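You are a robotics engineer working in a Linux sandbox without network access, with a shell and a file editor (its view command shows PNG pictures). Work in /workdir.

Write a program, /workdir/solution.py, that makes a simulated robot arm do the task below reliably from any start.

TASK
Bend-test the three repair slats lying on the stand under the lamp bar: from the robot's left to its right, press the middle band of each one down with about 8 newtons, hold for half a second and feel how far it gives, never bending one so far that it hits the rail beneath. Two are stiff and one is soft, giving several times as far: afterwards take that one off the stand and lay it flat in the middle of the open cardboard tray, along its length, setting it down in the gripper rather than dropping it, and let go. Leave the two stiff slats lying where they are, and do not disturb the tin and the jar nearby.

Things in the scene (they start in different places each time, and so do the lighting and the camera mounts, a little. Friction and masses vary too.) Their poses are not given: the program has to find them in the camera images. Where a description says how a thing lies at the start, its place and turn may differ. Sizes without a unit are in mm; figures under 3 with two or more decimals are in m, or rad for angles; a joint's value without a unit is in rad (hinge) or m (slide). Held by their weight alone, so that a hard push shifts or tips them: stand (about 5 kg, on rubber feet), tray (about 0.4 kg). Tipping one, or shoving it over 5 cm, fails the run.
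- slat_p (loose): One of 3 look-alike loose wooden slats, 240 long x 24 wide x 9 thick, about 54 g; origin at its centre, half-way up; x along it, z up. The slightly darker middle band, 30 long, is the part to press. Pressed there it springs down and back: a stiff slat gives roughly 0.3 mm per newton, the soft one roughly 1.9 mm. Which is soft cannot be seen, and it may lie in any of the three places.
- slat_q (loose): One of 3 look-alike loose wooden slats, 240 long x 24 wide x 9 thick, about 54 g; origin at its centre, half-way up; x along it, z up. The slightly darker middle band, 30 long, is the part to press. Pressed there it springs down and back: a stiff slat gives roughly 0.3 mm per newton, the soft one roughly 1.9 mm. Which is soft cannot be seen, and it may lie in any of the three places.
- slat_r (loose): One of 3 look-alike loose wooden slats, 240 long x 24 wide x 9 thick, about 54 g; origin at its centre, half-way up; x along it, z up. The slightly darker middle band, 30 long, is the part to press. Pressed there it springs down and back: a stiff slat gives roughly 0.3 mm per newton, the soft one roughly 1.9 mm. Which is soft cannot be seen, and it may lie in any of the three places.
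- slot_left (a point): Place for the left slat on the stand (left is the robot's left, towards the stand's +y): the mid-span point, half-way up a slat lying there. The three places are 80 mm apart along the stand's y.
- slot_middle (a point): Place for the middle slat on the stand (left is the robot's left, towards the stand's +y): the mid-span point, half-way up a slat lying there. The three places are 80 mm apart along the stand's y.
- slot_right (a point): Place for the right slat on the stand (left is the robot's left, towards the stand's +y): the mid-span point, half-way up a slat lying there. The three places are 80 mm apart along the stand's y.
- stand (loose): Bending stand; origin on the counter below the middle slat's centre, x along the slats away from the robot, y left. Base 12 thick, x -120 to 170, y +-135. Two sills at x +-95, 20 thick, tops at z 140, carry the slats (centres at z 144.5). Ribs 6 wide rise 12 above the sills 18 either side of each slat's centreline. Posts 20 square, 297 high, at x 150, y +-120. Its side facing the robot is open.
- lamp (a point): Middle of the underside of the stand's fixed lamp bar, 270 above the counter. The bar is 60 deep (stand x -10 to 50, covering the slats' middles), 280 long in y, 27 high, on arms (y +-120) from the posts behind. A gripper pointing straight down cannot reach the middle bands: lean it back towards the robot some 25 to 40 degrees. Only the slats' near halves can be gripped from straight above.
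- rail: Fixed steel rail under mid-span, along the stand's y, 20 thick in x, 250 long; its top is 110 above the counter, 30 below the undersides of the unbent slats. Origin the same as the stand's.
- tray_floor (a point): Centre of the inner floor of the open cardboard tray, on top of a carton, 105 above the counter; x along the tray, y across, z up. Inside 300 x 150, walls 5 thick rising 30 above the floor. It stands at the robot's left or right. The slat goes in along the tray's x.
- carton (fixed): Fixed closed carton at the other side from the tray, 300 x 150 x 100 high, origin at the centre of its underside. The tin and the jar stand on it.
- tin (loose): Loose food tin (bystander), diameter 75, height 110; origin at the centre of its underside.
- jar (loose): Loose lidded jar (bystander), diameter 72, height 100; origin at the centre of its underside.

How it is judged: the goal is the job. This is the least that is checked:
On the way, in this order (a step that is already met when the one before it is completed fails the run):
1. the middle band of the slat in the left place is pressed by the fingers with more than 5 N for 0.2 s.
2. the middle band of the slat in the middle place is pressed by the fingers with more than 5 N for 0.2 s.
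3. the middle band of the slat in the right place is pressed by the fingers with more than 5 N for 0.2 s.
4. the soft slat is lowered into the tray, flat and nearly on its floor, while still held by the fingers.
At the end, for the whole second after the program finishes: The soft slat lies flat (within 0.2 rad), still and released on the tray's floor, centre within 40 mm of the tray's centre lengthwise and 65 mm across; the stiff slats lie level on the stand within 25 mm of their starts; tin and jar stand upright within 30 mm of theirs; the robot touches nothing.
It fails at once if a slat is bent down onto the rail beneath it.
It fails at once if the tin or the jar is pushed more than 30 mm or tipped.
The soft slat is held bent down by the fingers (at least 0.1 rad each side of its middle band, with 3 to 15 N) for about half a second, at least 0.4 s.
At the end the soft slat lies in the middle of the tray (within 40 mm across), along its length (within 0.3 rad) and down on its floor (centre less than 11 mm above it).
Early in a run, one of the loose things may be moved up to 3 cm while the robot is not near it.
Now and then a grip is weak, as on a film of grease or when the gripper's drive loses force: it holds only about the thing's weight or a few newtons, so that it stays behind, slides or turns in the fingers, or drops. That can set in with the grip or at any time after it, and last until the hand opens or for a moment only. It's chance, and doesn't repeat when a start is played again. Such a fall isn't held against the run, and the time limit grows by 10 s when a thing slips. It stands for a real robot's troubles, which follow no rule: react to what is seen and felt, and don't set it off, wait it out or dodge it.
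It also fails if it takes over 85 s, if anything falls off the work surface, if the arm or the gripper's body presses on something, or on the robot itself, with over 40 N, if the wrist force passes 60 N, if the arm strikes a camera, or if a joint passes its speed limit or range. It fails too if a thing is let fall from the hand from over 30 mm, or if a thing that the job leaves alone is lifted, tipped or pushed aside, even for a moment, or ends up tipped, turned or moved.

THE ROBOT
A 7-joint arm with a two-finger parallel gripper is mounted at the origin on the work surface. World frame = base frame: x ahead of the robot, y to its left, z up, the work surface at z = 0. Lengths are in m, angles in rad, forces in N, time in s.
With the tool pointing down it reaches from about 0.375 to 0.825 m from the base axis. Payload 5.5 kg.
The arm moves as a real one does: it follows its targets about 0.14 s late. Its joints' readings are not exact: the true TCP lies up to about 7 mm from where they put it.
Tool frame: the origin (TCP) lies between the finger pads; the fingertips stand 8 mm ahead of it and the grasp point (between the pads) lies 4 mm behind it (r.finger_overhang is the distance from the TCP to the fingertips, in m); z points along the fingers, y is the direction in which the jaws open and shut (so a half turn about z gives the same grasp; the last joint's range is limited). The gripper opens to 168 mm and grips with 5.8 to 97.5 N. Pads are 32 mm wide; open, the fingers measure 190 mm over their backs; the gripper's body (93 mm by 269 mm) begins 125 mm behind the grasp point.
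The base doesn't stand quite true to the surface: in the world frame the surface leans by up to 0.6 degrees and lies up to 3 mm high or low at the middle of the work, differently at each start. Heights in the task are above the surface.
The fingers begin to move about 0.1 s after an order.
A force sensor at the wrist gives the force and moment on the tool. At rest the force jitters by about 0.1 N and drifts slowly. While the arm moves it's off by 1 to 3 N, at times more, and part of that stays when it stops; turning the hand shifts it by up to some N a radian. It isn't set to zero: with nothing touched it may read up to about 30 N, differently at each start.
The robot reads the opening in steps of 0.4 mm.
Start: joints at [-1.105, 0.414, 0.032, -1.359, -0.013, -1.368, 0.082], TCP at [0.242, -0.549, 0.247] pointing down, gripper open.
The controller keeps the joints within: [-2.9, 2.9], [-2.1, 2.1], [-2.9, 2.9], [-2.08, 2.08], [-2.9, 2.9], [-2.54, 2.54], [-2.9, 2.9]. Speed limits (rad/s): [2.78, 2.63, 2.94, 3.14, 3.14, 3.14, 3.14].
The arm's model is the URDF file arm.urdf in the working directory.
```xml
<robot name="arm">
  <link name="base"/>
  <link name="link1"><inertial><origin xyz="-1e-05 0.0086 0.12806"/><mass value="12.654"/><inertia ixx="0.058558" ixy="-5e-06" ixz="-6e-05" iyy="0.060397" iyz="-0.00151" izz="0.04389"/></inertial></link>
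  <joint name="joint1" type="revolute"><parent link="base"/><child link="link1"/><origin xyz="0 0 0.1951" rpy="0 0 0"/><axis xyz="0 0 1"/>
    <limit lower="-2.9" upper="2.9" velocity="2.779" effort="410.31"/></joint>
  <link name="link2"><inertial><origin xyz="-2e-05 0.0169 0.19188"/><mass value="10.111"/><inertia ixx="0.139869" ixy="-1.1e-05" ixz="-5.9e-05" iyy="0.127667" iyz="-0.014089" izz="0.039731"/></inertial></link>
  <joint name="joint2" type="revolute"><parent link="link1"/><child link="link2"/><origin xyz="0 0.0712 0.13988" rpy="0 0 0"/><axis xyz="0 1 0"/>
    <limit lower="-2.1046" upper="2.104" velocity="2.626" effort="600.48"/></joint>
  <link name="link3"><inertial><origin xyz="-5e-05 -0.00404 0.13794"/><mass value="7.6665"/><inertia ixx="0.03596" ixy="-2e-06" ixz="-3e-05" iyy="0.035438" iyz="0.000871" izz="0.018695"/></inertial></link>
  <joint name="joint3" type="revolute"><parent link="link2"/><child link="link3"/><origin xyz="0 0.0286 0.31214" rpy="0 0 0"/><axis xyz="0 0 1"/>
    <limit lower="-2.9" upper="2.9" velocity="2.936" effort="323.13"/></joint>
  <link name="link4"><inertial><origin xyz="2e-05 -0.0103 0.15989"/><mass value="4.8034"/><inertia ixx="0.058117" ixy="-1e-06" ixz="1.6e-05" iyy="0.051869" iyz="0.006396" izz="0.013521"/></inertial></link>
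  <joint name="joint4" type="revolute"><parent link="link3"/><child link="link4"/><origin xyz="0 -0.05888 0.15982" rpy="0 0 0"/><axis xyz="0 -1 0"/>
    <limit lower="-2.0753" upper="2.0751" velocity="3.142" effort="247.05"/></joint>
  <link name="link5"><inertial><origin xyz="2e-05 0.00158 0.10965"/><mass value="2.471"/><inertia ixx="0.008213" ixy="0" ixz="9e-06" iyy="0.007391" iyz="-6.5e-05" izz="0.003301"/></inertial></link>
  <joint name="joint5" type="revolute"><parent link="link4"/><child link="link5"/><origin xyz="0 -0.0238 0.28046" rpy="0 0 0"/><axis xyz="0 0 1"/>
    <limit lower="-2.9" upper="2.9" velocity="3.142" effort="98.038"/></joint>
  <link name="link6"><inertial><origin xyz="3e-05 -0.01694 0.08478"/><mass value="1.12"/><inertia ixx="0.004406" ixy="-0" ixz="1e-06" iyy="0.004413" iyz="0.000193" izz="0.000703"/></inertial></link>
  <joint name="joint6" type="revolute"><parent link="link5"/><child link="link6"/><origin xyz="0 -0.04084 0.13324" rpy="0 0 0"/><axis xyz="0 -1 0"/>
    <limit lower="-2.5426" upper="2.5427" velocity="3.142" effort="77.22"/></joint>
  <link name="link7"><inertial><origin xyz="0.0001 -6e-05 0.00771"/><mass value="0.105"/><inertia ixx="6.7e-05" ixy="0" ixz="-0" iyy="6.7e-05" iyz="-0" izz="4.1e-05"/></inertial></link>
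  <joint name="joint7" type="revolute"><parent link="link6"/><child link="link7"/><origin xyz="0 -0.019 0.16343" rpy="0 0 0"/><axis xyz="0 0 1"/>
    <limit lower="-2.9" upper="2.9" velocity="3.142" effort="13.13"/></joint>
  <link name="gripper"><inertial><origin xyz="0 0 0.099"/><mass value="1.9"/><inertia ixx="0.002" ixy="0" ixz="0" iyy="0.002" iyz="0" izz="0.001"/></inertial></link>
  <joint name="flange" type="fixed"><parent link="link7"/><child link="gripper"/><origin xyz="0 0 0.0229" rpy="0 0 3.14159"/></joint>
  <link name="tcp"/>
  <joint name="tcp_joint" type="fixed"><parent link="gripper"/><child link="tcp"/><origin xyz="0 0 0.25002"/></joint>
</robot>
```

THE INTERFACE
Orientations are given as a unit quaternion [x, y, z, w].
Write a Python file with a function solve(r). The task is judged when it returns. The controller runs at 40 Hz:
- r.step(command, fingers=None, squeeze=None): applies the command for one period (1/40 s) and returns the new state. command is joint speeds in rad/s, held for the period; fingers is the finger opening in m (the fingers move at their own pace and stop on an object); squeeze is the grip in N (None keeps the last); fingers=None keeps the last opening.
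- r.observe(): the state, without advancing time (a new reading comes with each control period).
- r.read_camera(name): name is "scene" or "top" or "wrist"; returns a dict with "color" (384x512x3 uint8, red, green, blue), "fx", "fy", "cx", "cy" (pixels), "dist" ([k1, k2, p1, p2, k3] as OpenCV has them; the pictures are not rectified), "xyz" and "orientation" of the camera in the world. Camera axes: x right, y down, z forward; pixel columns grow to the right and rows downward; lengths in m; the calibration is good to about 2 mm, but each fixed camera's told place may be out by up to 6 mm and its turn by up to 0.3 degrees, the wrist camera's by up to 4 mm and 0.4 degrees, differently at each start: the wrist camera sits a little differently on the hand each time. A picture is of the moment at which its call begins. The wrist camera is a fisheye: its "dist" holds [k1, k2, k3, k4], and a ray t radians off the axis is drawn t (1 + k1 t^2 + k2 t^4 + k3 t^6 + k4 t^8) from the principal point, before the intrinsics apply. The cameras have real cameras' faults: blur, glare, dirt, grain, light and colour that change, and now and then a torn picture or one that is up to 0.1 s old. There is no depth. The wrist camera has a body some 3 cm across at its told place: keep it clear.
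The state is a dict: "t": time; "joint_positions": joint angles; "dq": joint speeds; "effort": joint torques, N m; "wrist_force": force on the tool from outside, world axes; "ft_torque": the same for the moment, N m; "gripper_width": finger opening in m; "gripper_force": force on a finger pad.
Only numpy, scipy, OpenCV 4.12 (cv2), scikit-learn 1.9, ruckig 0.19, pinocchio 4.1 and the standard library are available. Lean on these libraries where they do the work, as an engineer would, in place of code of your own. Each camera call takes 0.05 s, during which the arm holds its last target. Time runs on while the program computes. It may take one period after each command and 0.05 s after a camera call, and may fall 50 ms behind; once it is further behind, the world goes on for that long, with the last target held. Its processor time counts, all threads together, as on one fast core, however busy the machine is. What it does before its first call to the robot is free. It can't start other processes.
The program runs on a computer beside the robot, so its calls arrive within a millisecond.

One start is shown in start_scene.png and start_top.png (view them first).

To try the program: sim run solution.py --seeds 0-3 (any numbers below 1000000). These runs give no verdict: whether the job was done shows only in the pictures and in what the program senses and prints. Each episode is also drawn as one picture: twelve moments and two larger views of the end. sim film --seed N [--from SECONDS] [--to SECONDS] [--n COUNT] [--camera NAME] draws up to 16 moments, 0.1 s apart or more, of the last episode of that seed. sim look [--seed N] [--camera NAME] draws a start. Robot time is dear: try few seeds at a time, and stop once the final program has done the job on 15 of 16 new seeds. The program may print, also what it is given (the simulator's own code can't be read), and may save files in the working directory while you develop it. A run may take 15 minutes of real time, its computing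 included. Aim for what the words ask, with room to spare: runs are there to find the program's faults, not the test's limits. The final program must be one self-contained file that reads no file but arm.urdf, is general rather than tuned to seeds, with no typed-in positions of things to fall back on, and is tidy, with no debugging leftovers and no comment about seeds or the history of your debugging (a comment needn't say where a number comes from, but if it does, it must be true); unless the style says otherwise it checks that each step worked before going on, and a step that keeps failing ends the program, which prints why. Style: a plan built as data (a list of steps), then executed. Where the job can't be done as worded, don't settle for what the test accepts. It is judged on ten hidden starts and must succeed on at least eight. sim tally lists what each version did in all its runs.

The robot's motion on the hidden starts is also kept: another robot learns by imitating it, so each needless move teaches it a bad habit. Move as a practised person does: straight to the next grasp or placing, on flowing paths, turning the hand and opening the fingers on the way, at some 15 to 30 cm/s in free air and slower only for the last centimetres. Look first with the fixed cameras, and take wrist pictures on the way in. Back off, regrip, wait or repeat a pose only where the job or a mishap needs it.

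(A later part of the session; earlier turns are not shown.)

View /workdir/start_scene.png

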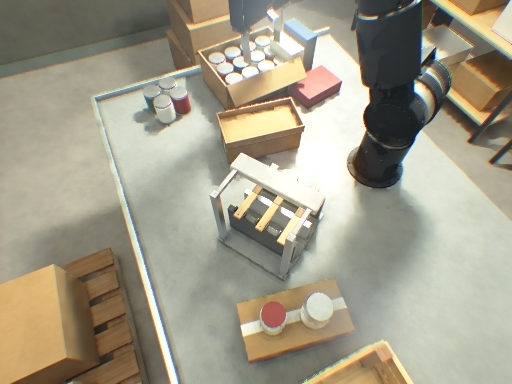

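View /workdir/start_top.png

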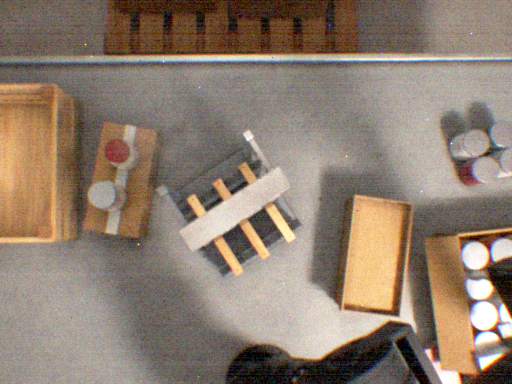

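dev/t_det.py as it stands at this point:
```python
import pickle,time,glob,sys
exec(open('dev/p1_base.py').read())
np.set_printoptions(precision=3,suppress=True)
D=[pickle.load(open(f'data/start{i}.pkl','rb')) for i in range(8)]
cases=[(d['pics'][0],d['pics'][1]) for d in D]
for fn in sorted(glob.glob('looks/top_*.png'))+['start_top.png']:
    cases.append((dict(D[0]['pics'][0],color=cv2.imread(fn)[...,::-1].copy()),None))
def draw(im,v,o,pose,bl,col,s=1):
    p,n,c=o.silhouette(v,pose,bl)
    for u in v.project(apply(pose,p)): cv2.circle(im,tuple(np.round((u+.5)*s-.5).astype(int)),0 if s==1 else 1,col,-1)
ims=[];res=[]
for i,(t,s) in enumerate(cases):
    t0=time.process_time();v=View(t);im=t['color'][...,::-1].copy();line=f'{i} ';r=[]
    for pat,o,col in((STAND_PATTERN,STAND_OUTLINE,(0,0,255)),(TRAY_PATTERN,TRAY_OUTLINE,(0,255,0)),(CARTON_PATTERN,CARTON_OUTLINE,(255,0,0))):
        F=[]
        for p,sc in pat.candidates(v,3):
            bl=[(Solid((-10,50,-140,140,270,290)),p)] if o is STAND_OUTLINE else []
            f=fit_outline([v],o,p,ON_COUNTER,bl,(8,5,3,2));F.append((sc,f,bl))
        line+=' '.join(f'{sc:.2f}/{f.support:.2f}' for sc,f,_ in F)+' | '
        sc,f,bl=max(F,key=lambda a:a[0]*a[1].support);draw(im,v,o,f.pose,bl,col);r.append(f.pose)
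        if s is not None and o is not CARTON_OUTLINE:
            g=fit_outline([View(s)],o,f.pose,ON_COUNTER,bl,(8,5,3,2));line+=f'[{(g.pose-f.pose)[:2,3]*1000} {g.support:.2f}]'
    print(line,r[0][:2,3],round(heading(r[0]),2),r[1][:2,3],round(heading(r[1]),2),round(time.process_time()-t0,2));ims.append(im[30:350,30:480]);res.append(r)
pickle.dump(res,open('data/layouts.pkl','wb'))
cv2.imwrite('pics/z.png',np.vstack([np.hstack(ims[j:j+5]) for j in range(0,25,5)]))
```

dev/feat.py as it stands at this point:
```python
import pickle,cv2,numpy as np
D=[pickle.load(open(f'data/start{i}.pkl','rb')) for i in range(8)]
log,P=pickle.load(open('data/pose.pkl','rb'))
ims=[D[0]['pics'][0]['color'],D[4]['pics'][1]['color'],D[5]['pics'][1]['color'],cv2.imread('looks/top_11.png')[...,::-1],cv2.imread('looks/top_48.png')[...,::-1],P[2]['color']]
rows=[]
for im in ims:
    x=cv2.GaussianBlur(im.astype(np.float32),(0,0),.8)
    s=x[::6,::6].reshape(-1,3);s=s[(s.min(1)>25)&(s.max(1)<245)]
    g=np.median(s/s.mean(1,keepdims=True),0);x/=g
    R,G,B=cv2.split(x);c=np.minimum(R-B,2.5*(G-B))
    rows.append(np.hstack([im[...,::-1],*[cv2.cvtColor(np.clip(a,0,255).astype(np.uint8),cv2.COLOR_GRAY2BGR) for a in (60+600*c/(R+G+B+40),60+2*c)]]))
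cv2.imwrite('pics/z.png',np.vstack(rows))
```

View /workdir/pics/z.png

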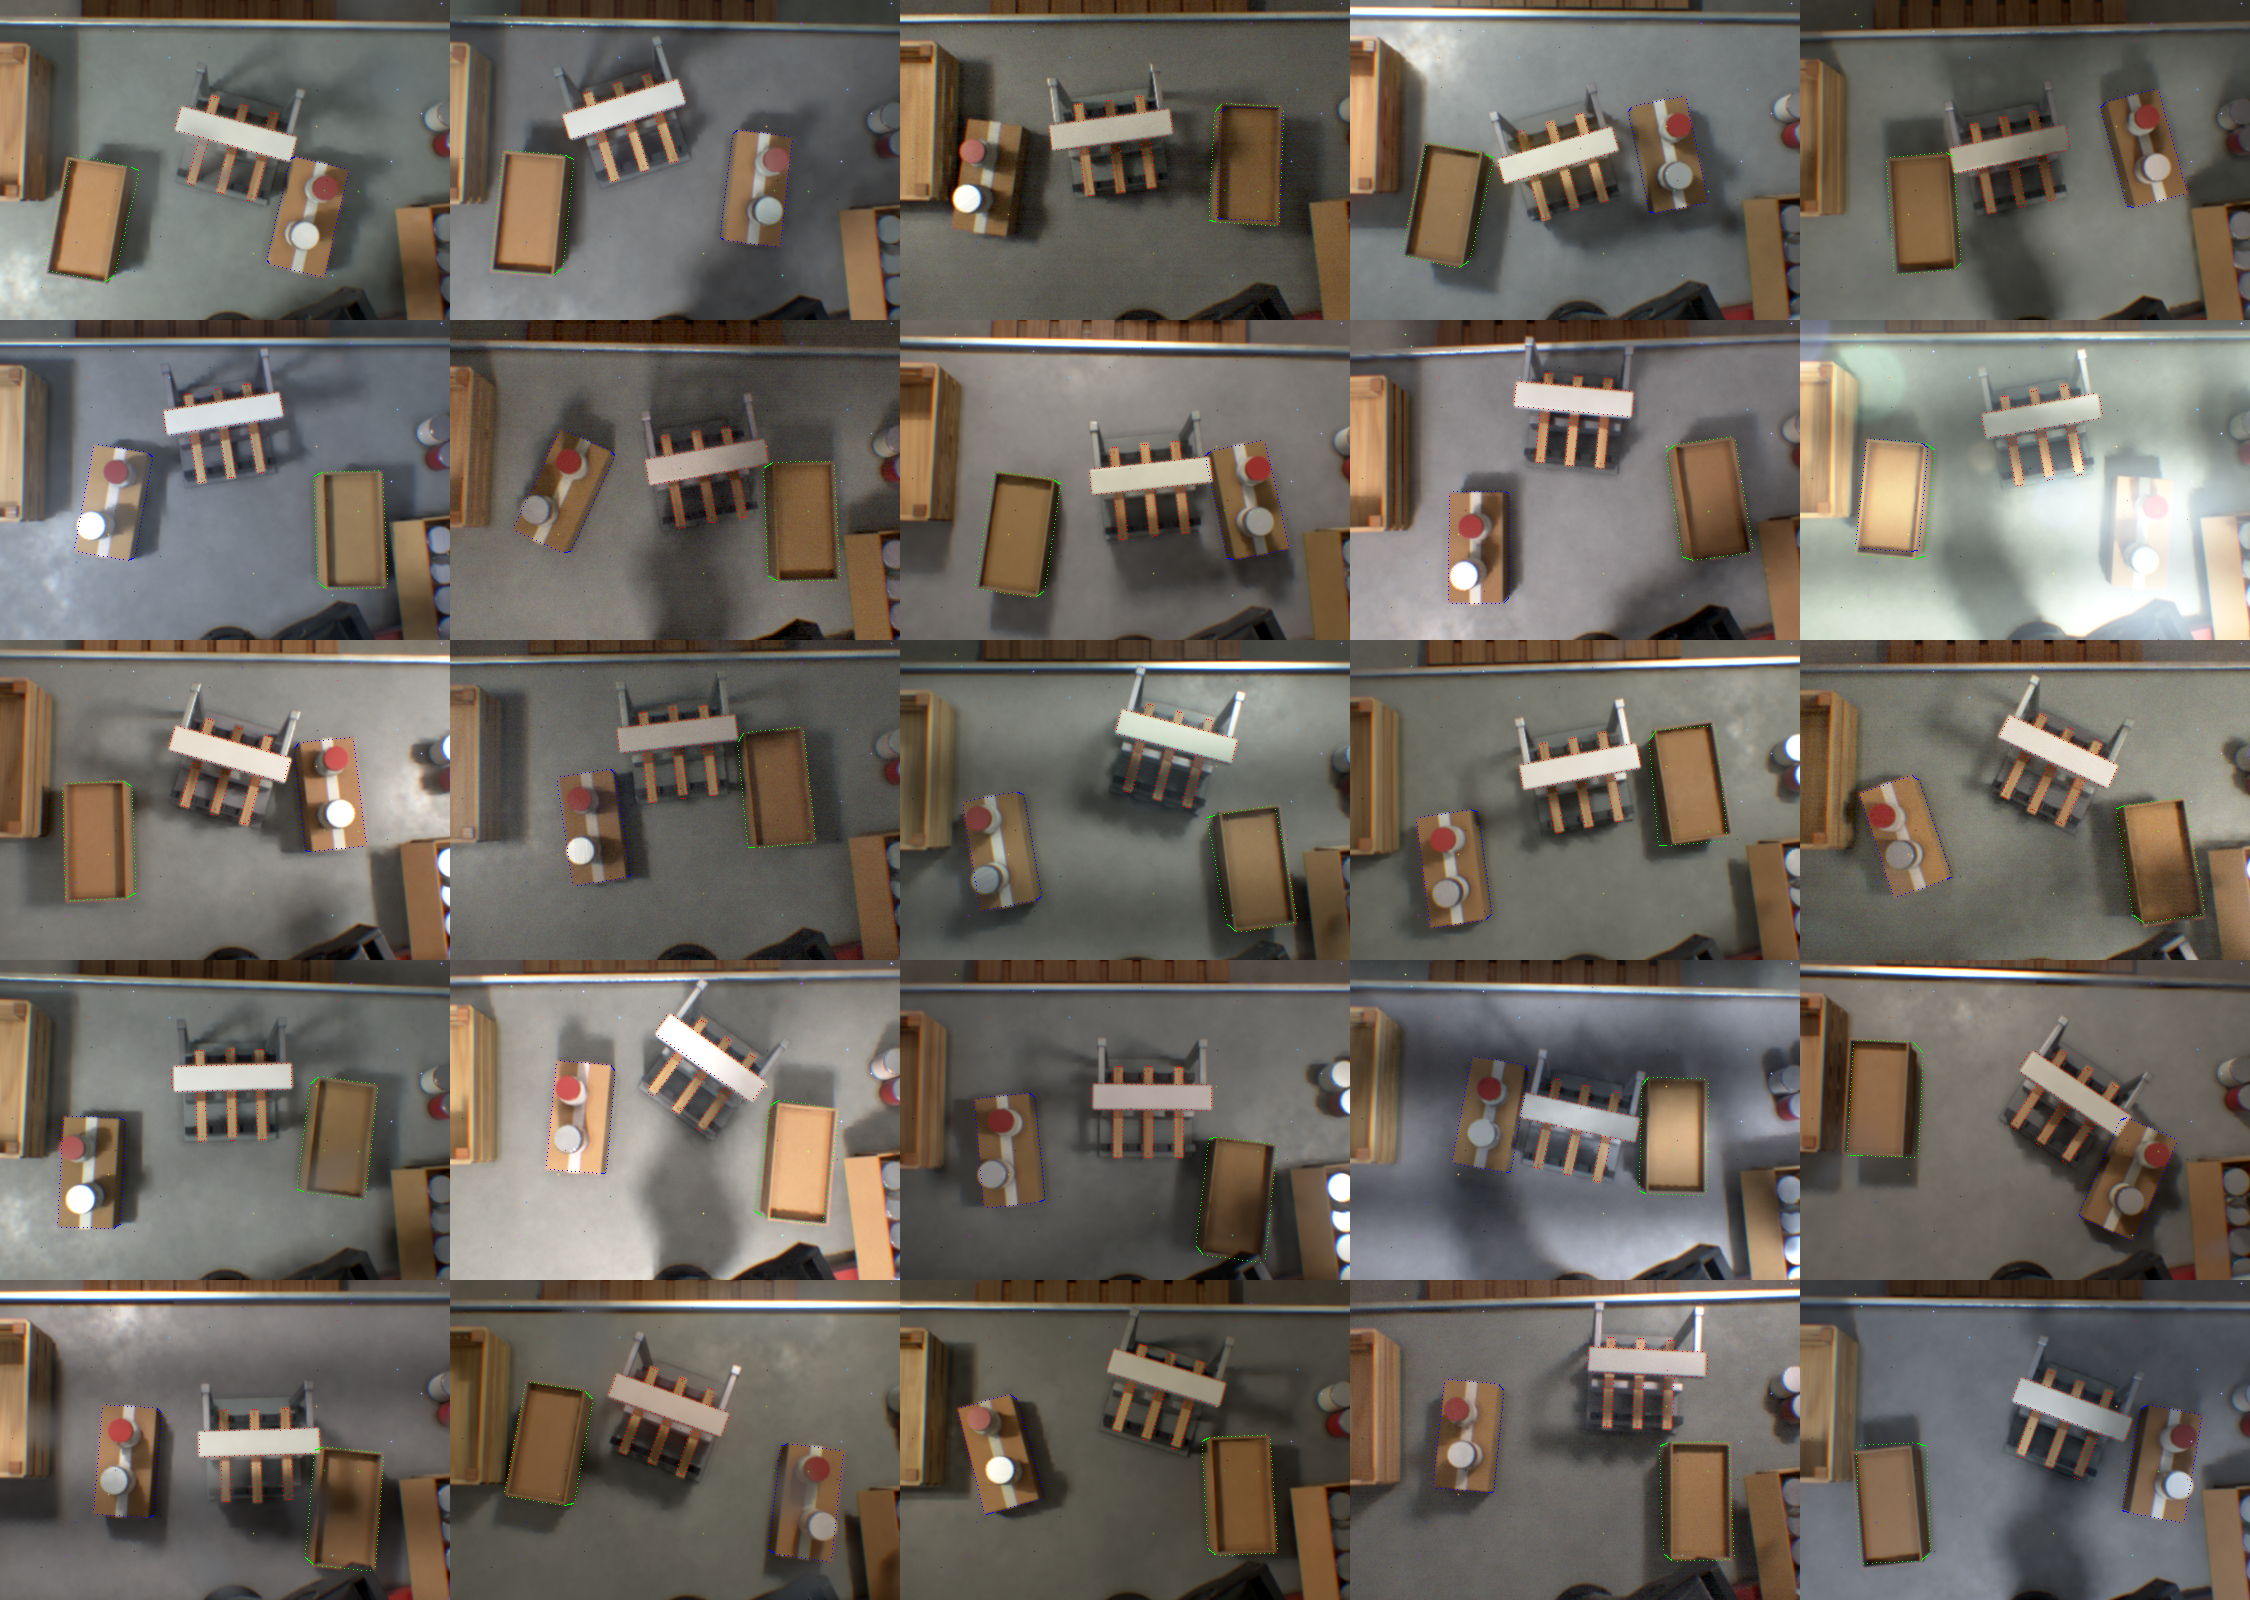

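```bash
cd /workdir; cat > dev/t_tray.py <<'E'
import pickle
exec(open('dev/p1_base.py').read())
D=[pickle.load(open(f'data/start{i}.pkl','rb')) for i in range(8)];L=pickle.load(open('data/layouts.pkl','rb'))
out=[]
for k in (0,1):
  row=[];row2=[]
  for i in (0,2,4,7):
    p=D[i]['pics'][k];v=View(p);pose=L[i][1];c=v.project(apply(pose,[0,0,.08])).astype(int)-[75,75];c=np.clip(c,0,[362,234])
    im=cv2.resize(p['color'][c[1]:c[1]+150,c[0]:c[0]+150,::-1],None,fx=3.3,fy=3.3,interpolation=cv2.INTER_CUBIC)
    m=cv2.cvtColor(cv2.resize(np.clip(v.maps[c[1]:c[1]+150,c[0]:c[0]+150,1]*250+50,0,255).astype(np.uint8),None,fx=3.3,fy=3.3,interpolation=cv2.INTER_CUBIC),cv2.COLOR_GRAY2BGR)
    for u in v.project(apply(pose,TRAY_OUTLINE.silhouette(v,pose,[])[0])):
        for a in (im,m): cv2.circle(a,tuple(((u-c+.5)*3.3).astype(int)),1,(0,255,0),-1)
    row.append(im);row2.append(m)
  out+=[np.hstack(row),np.hstack(row2)]
cv2.imwrite('pics/z.png',np.vstack(out))
E
python3 dev/t_tray.py
```

View /workdir/pics/z.png

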